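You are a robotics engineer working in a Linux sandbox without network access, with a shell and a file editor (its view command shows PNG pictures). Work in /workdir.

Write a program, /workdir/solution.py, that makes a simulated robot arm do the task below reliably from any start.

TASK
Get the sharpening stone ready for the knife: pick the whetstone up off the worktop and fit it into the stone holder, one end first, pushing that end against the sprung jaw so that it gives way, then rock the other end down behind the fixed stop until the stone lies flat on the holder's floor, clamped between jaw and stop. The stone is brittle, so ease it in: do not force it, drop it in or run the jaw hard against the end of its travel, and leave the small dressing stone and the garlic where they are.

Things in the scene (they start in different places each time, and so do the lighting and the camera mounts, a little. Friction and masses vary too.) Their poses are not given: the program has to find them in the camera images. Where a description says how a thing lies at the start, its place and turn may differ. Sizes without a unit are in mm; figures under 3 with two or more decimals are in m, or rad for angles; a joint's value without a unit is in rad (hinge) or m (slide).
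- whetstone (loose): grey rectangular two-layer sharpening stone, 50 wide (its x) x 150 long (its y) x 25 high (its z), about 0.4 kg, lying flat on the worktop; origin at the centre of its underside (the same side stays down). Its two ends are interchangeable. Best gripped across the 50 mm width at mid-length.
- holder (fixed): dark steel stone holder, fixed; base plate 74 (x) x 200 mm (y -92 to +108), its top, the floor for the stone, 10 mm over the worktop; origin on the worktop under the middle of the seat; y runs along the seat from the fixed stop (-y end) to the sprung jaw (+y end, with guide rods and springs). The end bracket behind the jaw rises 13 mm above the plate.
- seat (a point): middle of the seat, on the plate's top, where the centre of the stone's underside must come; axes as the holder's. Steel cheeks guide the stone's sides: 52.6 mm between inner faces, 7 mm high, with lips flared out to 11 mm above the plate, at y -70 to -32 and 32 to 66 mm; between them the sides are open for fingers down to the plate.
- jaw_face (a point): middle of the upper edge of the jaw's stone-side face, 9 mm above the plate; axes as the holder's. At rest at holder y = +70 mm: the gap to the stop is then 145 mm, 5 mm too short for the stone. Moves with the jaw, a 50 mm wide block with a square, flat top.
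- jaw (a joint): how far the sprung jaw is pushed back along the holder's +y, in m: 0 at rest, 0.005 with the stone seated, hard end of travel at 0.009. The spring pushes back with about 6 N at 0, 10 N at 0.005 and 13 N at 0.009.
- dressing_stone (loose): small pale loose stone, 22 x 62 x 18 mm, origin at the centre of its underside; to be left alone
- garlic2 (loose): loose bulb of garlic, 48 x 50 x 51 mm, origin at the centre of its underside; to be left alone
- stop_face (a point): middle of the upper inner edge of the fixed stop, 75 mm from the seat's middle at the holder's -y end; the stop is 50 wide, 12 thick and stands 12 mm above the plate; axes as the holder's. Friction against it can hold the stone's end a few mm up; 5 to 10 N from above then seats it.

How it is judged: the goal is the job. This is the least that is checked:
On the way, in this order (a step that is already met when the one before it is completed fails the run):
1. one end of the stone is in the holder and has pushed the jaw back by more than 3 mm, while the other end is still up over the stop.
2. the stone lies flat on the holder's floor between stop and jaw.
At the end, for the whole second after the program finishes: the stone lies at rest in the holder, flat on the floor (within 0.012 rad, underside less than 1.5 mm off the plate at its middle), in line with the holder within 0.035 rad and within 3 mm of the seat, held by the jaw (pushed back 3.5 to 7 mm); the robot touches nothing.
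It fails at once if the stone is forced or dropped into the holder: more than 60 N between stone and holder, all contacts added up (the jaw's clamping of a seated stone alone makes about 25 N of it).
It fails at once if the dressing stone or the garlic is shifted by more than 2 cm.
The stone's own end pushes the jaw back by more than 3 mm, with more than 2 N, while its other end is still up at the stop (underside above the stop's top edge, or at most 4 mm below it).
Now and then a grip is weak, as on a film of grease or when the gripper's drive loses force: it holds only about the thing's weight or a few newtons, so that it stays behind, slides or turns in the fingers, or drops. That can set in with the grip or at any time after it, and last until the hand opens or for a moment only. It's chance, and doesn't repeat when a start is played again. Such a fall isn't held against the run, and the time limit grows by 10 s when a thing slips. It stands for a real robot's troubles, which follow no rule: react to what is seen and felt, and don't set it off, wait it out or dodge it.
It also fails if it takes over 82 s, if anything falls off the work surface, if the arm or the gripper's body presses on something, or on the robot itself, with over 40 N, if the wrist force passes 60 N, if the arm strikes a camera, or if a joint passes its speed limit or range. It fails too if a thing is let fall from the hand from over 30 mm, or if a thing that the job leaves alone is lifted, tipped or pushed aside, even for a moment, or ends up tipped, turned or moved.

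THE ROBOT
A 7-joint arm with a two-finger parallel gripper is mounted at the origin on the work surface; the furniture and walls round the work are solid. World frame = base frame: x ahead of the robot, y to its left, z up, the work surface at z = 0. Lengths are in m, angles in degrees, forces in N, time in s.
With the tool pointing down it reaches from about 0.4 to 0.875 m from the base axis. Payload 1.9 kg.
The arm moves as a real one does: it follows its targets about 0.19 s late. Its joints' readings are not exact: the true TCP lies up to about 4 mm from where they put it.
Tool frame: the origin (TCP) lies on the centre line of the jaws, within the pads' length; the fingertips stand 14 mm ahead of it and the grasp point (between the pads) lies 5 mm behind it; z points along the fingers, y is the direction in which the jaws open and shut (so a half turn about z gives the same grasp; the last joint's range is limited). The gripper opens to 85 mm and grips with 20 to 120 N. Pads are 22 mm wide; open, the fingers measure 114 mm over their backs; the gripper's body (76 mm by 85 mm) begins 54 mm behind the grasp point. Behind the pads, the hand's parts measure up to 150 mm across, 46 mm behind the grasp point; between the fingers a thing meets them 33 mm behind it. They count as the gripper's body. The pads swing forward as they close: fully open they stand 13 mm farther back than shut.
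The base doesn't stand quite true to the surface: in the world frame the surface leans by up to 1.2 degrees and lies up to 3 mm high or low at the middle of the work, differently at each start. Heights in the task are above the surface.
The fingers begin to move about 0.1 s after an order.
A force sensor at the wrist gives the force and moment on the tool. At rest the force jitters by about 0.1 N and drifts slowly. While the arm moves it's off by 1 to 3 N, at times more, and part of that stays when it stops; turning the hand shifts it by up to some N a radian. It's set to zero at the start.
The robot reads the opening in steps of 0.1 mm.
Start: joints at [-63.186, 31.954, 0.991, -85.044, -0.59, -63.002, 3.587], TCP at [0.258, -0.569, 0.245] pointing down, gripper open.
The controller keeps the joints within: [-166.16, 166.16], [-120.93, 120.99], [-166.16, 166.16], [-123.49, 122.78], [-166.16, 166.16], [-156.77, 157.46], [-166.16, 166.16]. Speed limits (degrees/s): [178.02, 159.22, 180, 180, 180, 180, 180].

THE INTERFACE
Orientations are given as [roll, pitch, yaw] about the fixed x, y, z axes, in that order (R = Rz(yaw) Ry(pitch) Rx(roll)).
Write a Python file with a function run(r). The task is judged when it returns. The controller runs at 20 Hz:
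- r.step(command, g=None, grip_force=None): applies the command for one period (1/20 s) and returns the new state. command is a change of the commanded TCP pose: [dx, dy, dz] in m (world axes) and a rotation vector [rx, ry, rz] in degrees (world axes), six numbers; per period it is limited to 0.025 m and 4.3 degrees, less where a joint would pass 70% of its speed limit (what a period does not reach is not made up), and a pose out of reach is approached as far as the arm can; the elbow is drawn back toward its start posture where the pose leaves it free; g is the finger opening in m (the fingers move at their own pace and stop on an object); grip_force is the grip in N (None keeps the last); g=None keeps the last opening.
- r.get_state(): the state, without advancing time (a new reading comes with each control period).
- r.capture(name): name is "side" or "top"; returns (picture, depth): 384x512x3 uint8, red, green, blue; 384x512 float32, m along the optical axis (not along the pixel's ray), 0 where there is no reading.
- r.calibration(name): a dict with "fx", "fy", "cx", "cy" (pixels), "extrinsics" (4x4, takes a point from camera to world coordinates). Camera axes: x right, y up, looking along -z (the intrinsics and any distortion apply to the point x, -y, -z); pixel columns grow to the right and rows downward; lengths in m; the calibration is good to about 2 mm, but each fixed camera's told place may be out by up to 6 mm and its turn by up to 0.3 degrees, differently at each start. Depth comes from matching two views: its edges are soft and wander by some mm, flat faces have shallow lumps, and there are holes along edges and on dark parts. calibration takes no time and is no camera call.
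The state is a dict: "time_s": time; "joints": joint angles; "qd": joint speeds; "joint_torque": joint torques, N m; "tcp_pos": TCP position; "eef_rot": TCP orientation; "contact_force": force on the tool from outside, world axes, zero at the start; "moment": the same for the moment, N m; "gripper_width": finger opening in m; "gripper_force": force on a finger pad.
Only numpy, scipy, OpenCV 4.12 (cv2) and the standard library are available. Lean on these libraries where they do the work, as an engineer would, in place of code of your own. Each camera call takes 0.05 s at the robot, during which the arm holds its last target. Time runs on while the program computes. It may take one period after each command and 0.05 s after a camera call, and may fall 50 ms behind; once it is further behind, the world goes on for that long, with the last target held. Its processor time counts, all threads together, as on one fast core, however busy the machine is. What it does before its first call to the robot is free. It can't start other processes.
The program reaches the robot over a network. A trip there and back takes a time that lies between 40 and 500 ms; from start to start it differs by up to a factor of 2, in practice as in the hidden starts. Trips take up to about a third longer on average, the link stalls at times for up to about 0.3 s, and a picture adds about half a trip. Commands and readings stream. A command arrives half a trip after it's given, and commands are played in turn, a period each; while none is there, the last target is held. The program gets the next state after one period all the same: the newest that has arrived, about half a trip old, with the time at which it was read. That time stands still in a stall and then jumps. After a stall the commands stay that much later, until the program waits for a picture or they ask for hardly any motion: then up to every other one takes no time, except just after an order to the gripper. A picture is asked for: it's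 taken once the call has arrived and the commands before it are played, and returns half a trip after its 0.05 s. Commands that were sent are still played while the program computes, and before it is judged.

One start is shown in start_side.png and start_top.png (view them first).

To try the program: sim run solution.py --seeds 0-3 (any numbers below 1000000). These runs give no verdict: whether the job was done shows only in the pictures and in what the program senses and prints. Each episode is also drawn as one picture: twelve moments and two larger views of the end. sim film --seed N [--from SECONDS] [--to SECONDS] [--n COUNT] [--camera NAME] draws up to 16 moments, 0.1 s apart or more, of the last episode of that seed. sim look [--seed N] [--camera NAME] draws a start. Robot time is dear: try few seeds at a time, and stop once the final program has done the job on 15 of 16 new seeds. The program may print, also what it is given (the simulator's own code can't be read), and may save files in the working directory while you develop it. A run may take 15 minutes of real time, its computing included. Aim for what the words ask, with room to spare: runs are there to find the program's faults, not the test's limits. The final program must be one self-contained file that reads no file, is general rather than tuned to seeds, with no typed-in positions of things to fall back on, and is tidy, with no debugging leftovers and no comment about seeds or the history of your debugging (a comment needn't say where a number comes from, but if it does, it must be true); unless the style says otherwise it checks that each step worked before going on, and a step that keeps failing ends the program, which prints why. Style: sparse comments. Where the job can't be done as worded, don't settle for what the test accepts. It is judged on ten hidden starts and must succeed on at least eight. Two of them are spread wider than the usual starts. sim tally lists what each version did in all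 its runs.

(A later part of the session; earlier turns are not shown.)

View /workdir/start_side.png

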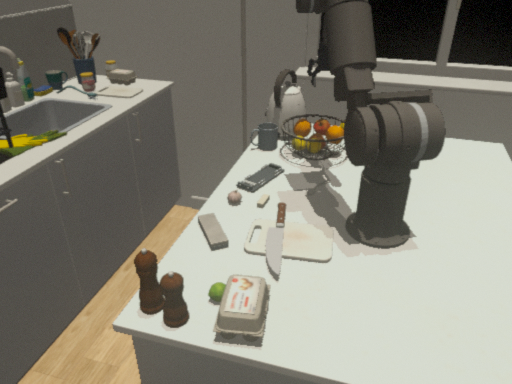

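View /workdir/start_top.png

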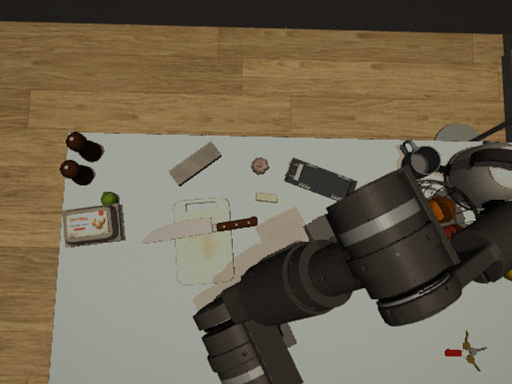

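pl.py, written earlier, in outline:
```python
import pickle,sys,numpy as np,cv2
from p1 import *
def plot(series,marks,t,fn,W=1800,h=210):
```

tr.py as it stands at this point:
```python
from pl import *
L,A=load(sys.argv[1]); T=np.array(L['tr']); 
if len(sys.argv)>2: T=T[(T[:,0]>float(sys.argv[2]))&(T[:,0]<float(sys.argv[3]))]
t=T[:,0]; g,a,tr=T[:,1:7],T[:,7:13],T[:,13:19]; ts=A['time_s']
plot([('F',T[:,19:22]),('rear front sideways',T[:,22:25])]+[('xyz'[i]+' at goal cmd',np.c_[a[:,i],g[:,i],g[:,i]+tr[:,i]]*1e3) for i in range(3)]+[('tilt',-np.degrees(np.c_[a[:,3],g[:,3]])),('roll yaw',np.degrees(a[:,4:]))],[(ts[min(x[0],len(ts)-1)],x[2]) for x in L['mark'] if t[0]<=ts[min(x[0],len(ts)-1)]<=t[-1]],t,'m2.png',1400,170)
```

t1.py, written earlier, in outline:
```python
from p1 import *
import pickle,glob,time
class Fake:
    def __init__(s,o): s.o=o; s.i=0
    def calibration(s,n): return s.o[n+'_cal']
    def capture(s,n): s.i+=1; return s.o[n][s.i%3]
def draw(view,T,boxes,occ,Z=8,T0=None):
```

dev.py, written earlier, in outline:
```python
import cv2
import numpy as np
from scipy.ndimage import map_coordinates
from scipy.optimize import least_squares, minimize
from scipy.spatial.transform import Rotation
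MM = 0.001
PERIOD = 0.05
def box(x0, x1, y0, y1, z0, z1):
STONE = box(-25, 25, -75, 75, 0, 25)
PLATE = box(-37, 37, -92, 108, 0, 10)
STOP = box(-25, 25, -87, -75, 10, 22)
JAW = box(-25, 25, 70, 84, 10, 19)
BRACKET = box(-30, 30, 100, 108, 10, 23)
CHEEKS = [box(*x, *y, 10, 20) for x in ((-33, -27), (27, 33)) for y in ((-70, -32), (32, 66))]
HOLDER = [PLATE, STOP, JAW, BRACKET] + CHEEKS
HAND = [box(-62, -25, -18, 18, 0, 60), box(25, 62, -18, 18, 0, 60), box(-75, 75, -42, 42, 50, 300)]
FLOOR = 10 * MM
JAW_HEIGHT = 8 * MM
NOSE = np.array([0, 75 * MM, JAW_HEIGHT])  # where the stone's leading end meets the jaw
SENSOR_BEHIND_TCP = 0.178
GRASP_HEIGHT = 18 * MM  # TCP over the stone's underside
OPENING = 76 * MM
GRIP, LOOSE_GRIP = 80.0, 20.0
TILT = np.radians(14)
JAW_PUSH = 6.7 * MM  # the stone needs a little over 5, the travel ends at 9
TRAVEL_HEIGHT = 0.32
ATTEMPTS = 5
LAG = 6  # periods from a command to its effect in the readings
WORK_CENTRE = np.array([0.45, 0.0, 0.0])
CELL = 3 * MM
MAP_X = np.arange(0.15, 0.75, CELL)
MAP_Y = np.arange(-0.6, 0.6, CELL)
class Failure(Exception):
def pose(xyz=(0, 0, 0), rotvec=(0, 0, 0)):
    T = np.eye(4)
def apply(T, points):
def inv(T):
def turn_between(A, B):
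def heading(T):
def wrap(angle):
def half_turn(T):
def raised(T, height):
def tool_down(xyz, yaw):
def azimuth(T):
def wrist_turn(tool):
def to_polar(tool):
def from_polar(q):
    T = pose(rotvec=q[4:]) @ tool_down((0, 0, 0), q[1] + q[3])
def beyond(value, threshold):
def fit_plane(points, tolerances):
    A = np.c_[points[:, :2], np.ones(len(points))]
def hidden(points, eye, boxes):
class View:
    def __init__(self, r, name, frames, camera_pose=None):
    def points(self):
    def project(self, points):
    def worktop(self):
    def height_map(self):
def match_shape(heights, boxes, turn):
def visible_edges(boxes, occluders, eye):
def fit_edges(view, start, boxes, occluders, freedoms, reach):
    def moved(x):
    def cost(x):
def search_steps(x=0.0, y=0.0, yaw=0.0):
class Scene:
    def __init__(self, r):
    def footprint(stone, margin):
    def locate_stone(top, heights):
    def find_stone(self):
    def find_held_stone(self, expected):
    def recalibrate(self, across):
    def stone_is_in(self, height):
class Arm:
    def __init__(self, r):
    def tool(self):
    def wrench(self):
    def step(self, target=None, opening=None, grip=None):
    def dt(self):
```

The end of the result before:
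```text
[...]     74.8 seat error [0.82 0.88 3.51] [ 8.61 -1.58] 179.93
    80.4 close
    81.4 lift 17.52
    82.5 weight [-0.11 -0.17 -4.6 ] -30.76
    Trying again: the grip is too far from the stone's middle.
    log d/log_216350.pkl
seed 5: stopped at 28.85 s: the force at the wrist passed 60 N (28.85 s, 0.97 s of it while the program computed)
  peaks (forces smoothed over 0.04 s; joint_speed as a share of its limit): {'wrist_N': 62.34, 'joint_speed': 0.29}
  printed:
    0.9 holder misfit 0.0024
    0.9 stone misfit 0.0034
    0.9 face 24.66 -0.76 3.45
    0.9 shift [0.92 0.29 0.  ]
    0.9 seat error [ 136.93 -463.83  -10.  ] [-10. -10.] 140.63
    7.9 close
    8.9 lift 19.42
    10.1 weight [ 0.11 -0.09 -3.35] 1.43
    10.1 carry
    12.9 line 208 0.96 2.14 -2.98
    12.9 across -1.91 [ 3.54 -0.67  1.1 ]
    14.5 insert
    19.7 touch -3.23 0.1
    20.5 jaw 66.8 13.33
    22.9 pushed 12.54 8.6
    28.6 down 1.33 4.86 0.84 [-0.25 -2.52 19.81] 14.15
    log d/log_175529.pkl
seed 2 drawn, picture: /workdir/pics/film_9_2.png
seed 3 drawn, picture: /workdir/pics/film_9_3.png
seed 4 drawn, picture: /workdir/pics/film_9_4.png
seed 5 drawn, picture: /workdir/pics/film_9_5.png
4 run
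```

```bash
cd /workdir; cat > pk.py <<'E'
from pl import *
np.set_printoptions(precision=1,suppress=True,linewidth=150)
for f in sys.argv[1:]:
    L,A=load(f); F=np.linalg.norm(A['contact_force'],axis=1); t=A['time_s']; print(f)
    for i in np.nonzero(F>24)[0]:
        if F[i]>=F[max(i-8,0):i+8].max():
            print('  t',round(t[i],2),[x[2] for x in L['mark'] if x[0]<=i][-1],A['contact_force'][i],'Fz',A['contact_force'][i-6:i+6,2],'w',A['gripper_width'][i-3:i+3]*1e3,'gf',A['gripper_force'][i-3:i+3])
E
python3 pk.py d/log_179860.pkl d/log_172881.pkl d/log_216350.pkl d/log_175529.pkl d/log_220654.pkl; python3 pl.py d/log_172881.pkl 26 36.5; cp m2.png m.png; python3 tr.py d/log_179860.pkl
```

View /workdir/m.png

View /workdir/m2.png

```text
d/log_179860.pkl
  t 9.93 close [-11.3   0.8  46.1] Fz [-0.2 -0.2 -0.3  0.4  1.1 14.  46.1 25.4 19.4 11.4  6.4 13.4] w [54.2 50.2 49.6 48.3 48.3 48.3] gf [ 0.1  1.3 21.9 85.4 82.7 81.9]
  t 34.74 close [-10.5   3.3  42.1] Fz [ 5.3  8.7  8.7 14.2 32.3 39.3 42.1 42.1 42.1 42.1 41.9 41.9] w [49.6 48.4 48.6 48.6 48.6 48.6] gf [19.6 77.8 78.8 79.1 79.1 79.1]
  t 35.19 lift [-10.2   3.2  42.3] Fz [42.1 41.9 41.9 41.8 42.  42.2 42.3 19.6 -5.6 -6.3 -6.3 -5.1] w [48.6 48.6 48.6 48.6 48.4 48.3] gf [79.1 79.1 79.1 79.1 78.9 83.1]
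  t 43.39 weight [-10.4   4.3  31.9] Fz [ 5.3 11.9 15.9 19.2 25.1 29.1 31.9  0.7 -0.4  0.1  0.1  0.1] w [48.3 48.3 48.3 48.3 51.6 54.7] gf [86.3 87.  87.5 87.8  3.2  0. ]
  t 52.82 close [-10.9   5.3  45.5] Fz [-0.1  0.2  3.6  4.7 16.  45.  45.5 43.9 43.7 44.1 43.7 43.7] w [50.2 49.6 48.4 48.4 48.4 48.4] gf [ 2.5 20.  78.9 79.1 79.1 79. ]
  t 69.83 close [-14.    4.3  54.5] Fz [-0.3 -0.5 -0.   2.5  2.5 17.1 54.5 51.7 50.7 50.6 50.7 50.6] w [55.1 55.1 49.7 48.6 48.6 48.6] gf [ 1.7  1.7 19.  79.1 78.6 78.6]
  t 70.33 lift [-12.3   4.5  50.8] Fz [50.7 50.6 50.7 50.4 50.4 50.5 50.8 50.8 17.2 -5.3 -6.4 -5.1] w [48.6 48.6 48.6 48.6 48.6 48.4] gf [78.6 78.6 78.6 78.6 78.6 79.3]
  t 70.33 lift [-12.3   4.5  50.8] Fz [50.6 50.7 50.4 50.4 50.5 50.8 50.8 17.2 -5.3 -6.4 -5.1 -6. ] w [48.6 48.6 48.6 48.6 48.4 48.3] gf [78.6 78.6 78.6 78.6 79.3 82.9]
d/log_172881.pkl
  t 7.88 close [-3.3 11.3 57.8] Fz [-0.3 -0.1 -0.2  2.5 14.1 40.9 57.8 49.6 46.7 44.9 42.2 39.8] w [50.9 49.6 48.1 48.1 48.1 48.1] gf [ 1.4 18.5 77.1 79.1 78.3 78.1]
  t 28.53 down [-11.6  10.   33.3] Fz [ 9.2  9.4 11.  13.  14.  17.5 33.3 -3.3  0.6 -0.  -0.   0.3] w [47.7 47.7 47.7 47.9 50.2 52.6] gf [86.8 86.9 87.3 89.2  1.8  0. ]
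d/log_216350.pkl
  t 10.37 close [-7.1 -4.  59.3] Fz [-0.1 -0.2 -0.1  0.  -0.  19.7 59.3  7.7  1.1  8.8 11.6 10.3] w [56.  53.4 49.7 48.7 48.4 48.4] gf [ 0.   0.  17.9 74.4 85.2 84.6]
  t 32.42 down [-8.6 14.2 52.5] Fz [-1.1 23.4 40.4 41.9 44.8 48.9 52.5 10.7 -0.1  0.4  0.3 -0. ] w [48.4 48.4 48.4 48.4 49.9 54.2] gf [89.8 90.2 90.6 91.1 15.5  0. ]
  t 45.72 close [-17.9  13.7  55.9] Fz [-0.1 -0.   0.1 16.2 20.4 14.8 55.9 15.8 16.  18.7 18.3 16.8] w [54.4 51.2 49.7 48.9 48.7 48.7] gf [ 9.3 10.9 18.4 75.9 80.  80.2]
  t 81.09 close [-15.4   7.6  23. ] Fz [-0.2 -0.1 -0.  15.7 15.2 13.6 23.  14.5 15.6 18.  19.2 17.7] w [54.4 51.9 49.7 48.7 48.7 48.7] gf [ 9.1  8.8 18.5 79.  80.2 80.3]
d/log_175529.pkl
  t 27.42 pushed [ -0.9 -20.3  15.5] Fz [15.4 15.6 15.7 15.4 15.7 15.5 15.5 15.6 15.6 15.6 15.6  0.1] w [48.3 48.3 48.3 48.3 48.3 48.3] gf [85.7 85.7 85.7 85.7 85.7 85.7]
  t 28.78 down [-5.1 -2.  38.1] Fz [-4.4 10.  14.3 15.9 18.8 22.4 38.1] w [48.3 48.3 48.3 48.3] gf [86.6 87.  87.4 89.1]
d/log_220654.pkl
```

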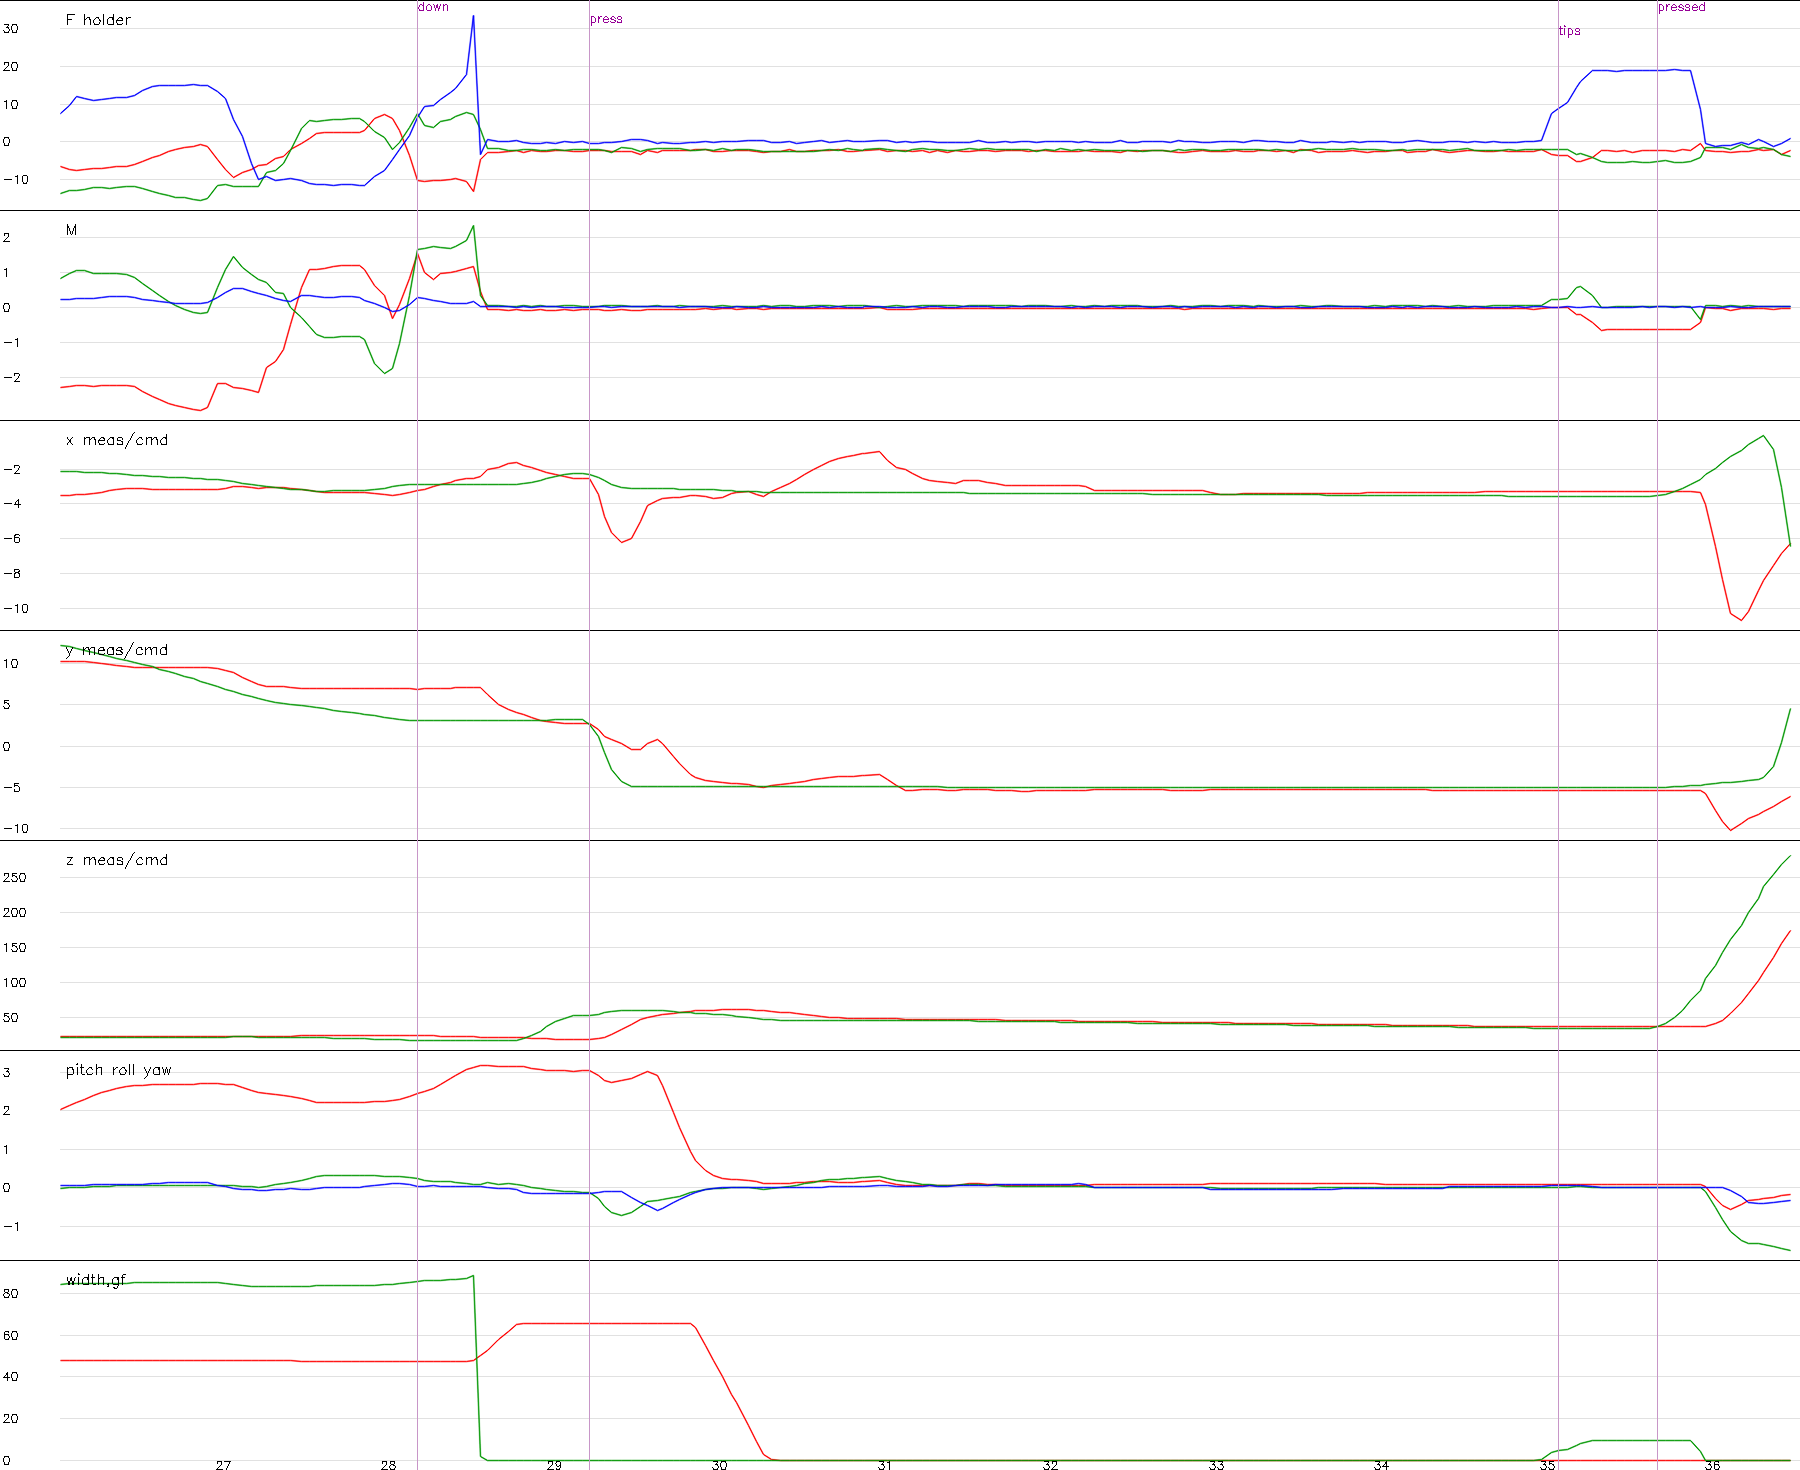

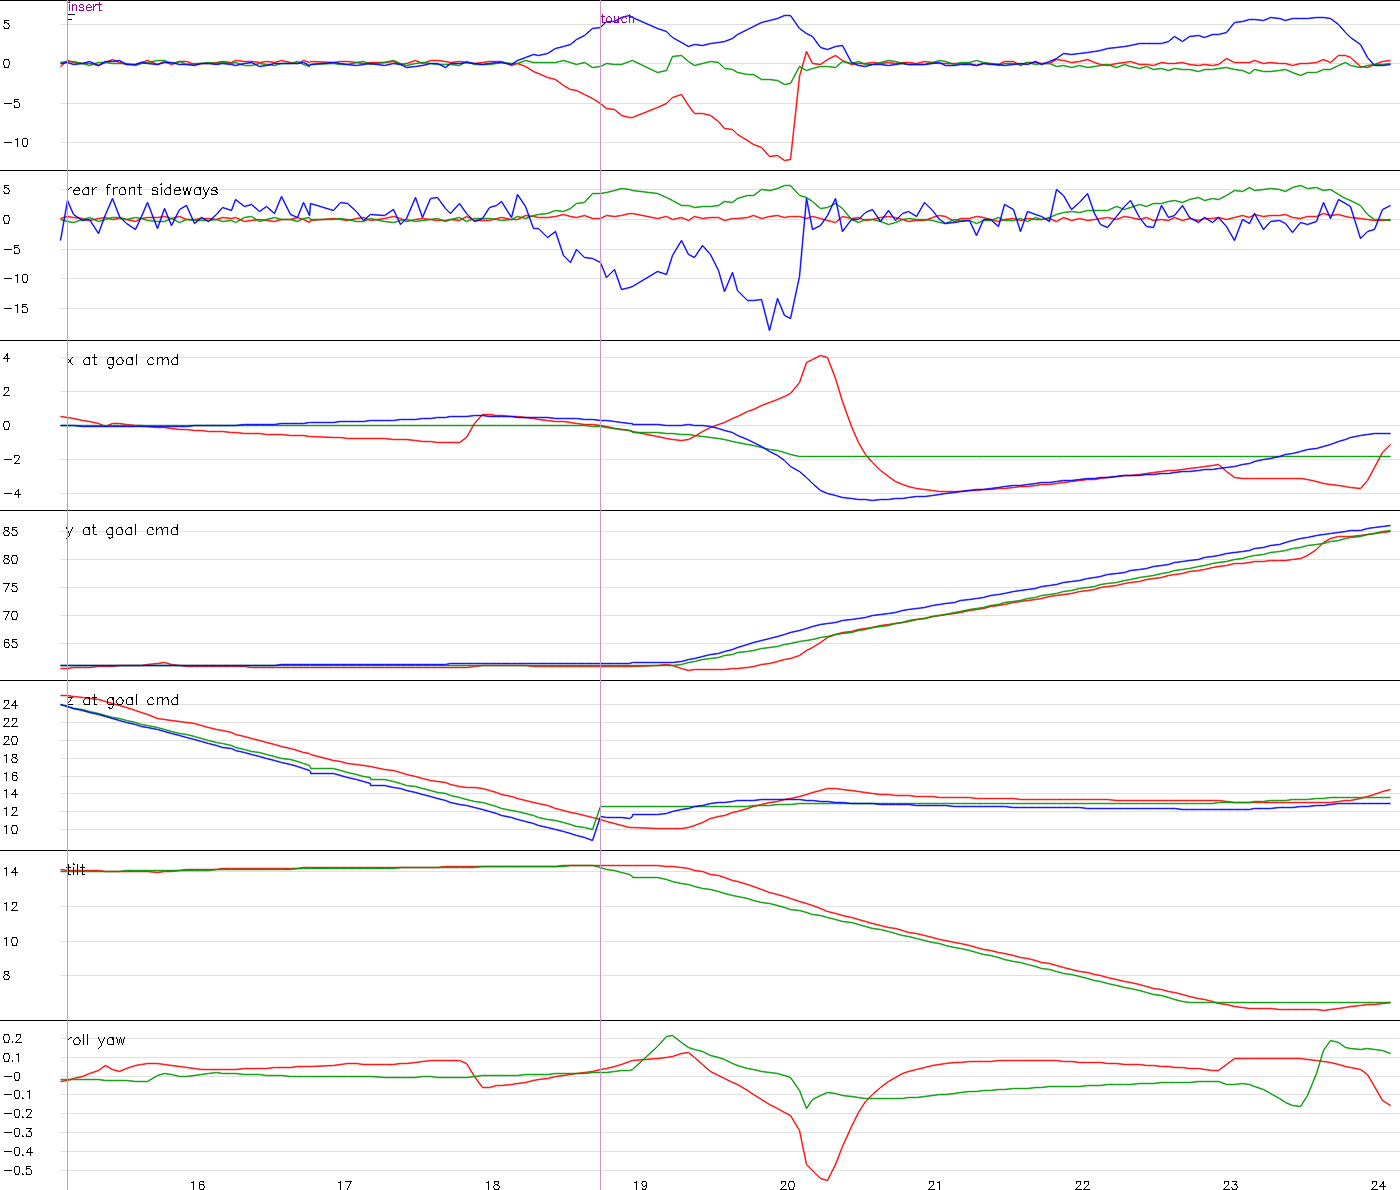

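```bash
cd /workdir; python3 tr.py d/log_172881.pkl 17 40; cp m2.png m.png;  python3 tr.py d/log_216350.pkl 19 40; cp m2.png m3.png; python3 tr.py d/log_175529.pkl 17 40
```

View /workdir/m.png

View /workdir/m3.png

View /workdir/m2.png

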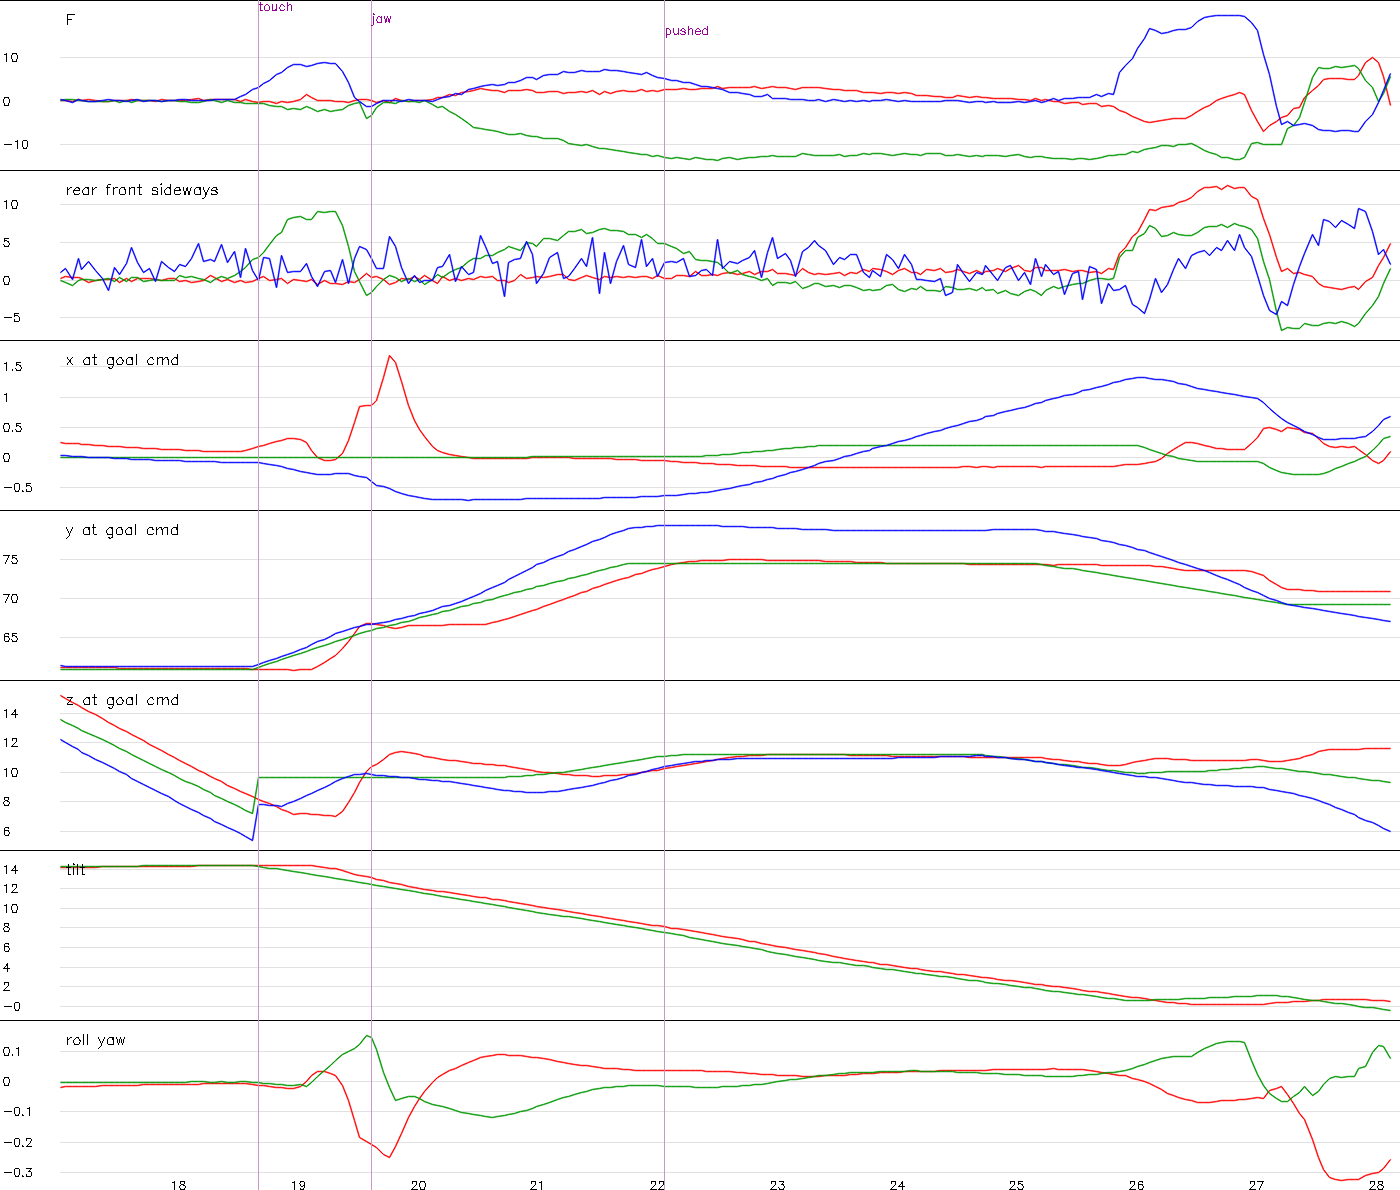

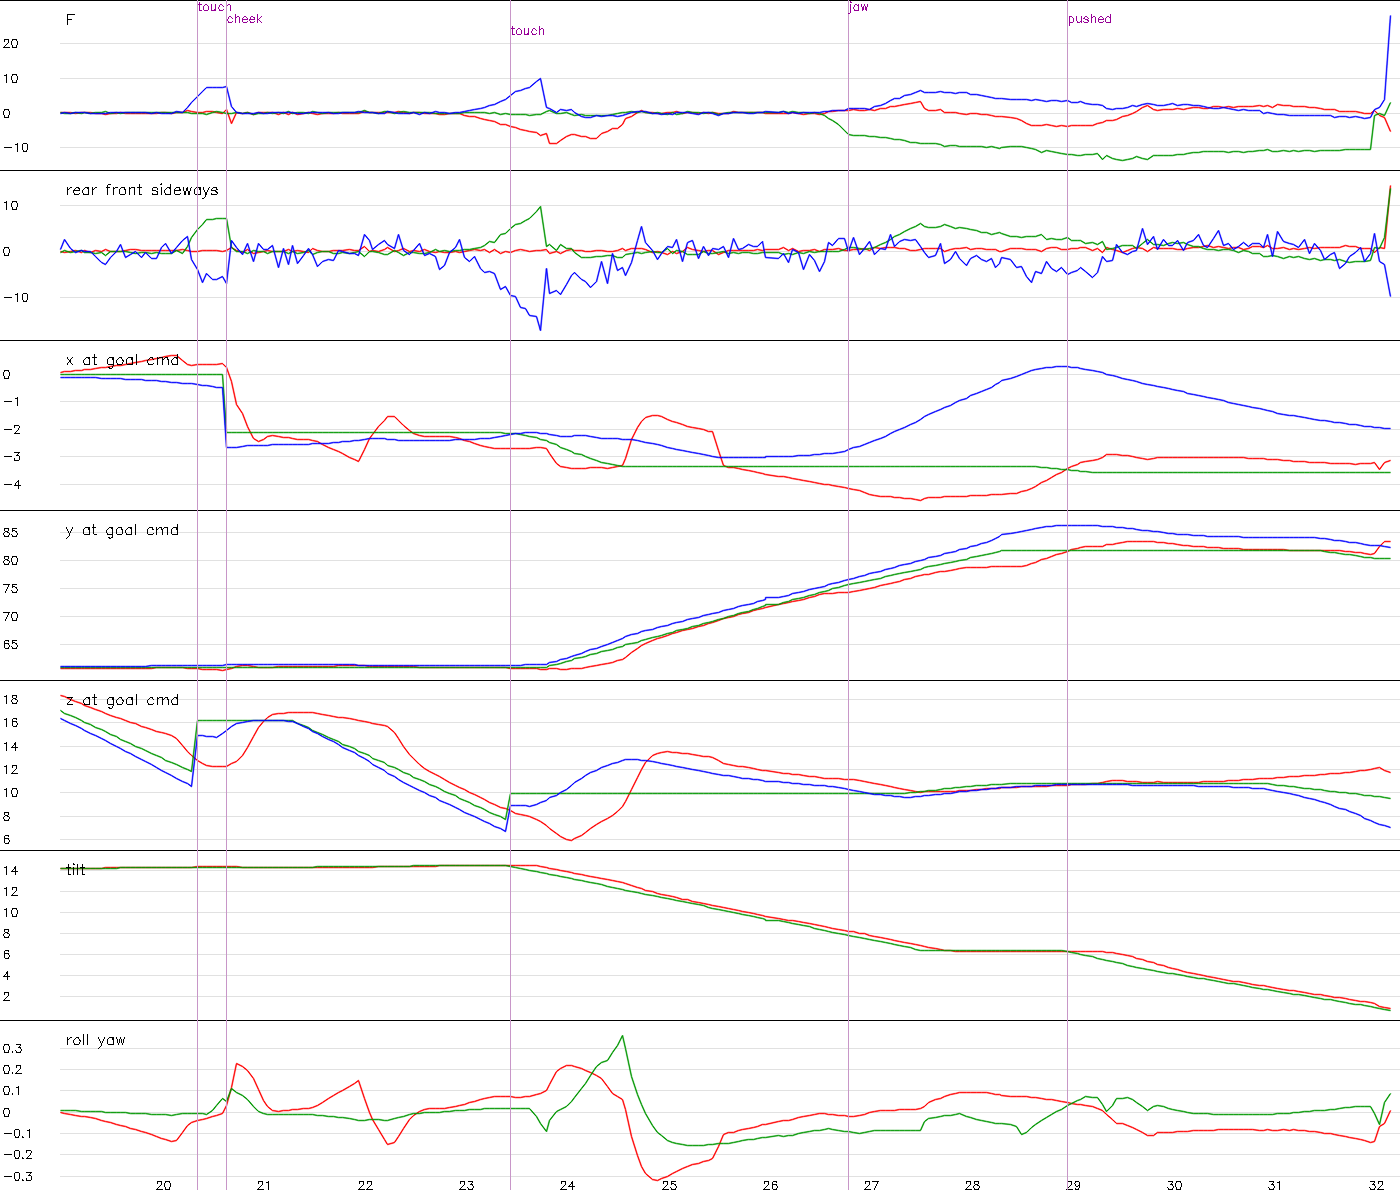

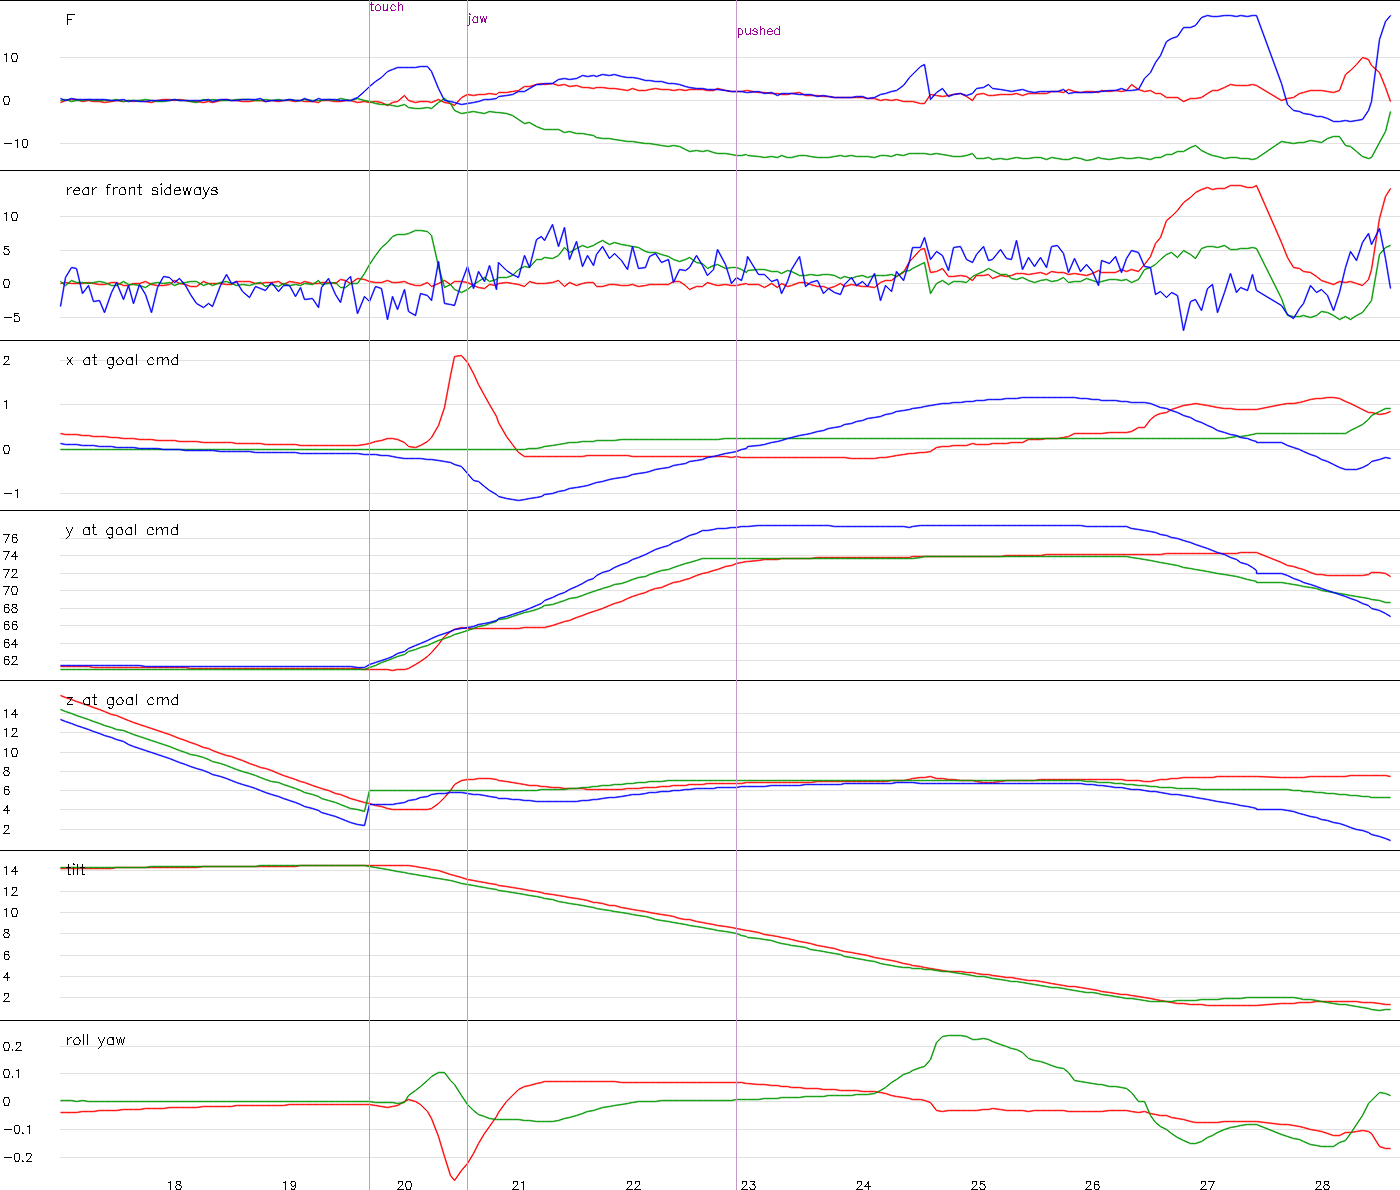

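```bash
cd /workdir; cat > a5.py <<'E'
from pl import load
import sys,glob
from t1 import draw,S
from dev import *
import dev; dev.mark=lambda *a:0
class F2:
    def __init__(s,L,i): s.i=i-1; s.L=L
    def calibration(s,n): return s.L['cal'][n]
    def capture(s,n): s.i+=1; assert s.L['cap'][s.i][0]==n; return s.L['cap'][s.i][2]
if __name__=='__main__':
  rows=[];rows2=[]
  for f in ['220654','179860','172881','216350','175529']:
    L,A=load(f'd/log_{f}.pkl'); sc=Scene(F2(L,0)); Hh=inv(sc.to_world)@raised(sc.seat,-FLOOR)
    v0=View(F2(L,3),'side',2,sc.side_pose); top=View(F2(L,0),'top',3,sc.top_shift@sc.top_pose)
    x=[x for x in L['mark'] if x[2]=='held'][0]; v=View(F2(L,x[1]-2),'side',2,sc.side_pose); T=x[3][0]
    rows.append(np.hstack([draw(v0,Hh,[PLATE,STOP,JAW],HOLDER,6),draw(v0,Hh,[STONE*.01+.03],[],6),draw(v,T,[STONE],[STONE]+HAND,6)]))
    def face(view):
        p=apply(inv(Hh),view.points()); p=p[(abs(p[:,:2])<(.015,.06)).all(1)&(abs(p[:,2])<.06)]; F=fit_plane(p,np.array([10,6,5])*MM); return np.round([F[2,3]*1e3,*np.degrees(turn_between(np.eye(4),F))[:2]],2)
    n=len(L['cap']); print(f,face(top),face(View(F2(L,n-3),'top',3,top.pose)) if L['cap'][-1][0]=='top' else '',face(v0))
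    p=apply(inv(T),v.points())*1e3; p=p[(abs(p[:,0])<16)&(abs(p[:,1])<100)&(p[:,2]>-10)&(p[:,2]<60)]
    im=np.full((280,800,3),255,'u1'); cv2.rectangle(im,(100,140),(700,240),(0,0,255))
    for q in p: cv2.circle(im,(int(400+4*q[1]),int(240-4*q[2])),1,(0,0,0),-1)
    rows2.append(im)
  cv2.imwrite('m.png',np.vstack(rows)); cv2.imwrite('m2.png',np.vstack(rows2))
E
python3 a5.py
```

View /workdir/m.png

View /workdir/m2.png

```text
220654 [ 9.71 -0.09 -0.01] [34.71 -0.82 -0.75] [10.9   1.05  0.73]
179860 [10.11 -1.96 -1.92] [39.99  2.24 -0.78] [ 8.39  0.06 -0.81]
172881 [10.71  1.27 -1.14] [35.69  1.52  0.88] [10.01  1.02 -3.69]
216350 [8.49 1.16 0.93] [38.43  4.15 -0.39] [ 9.33  0.08 -0.51]
175529 [10.47  0.89 -1.54]  [ 9.99 -0.59  2.44]
```

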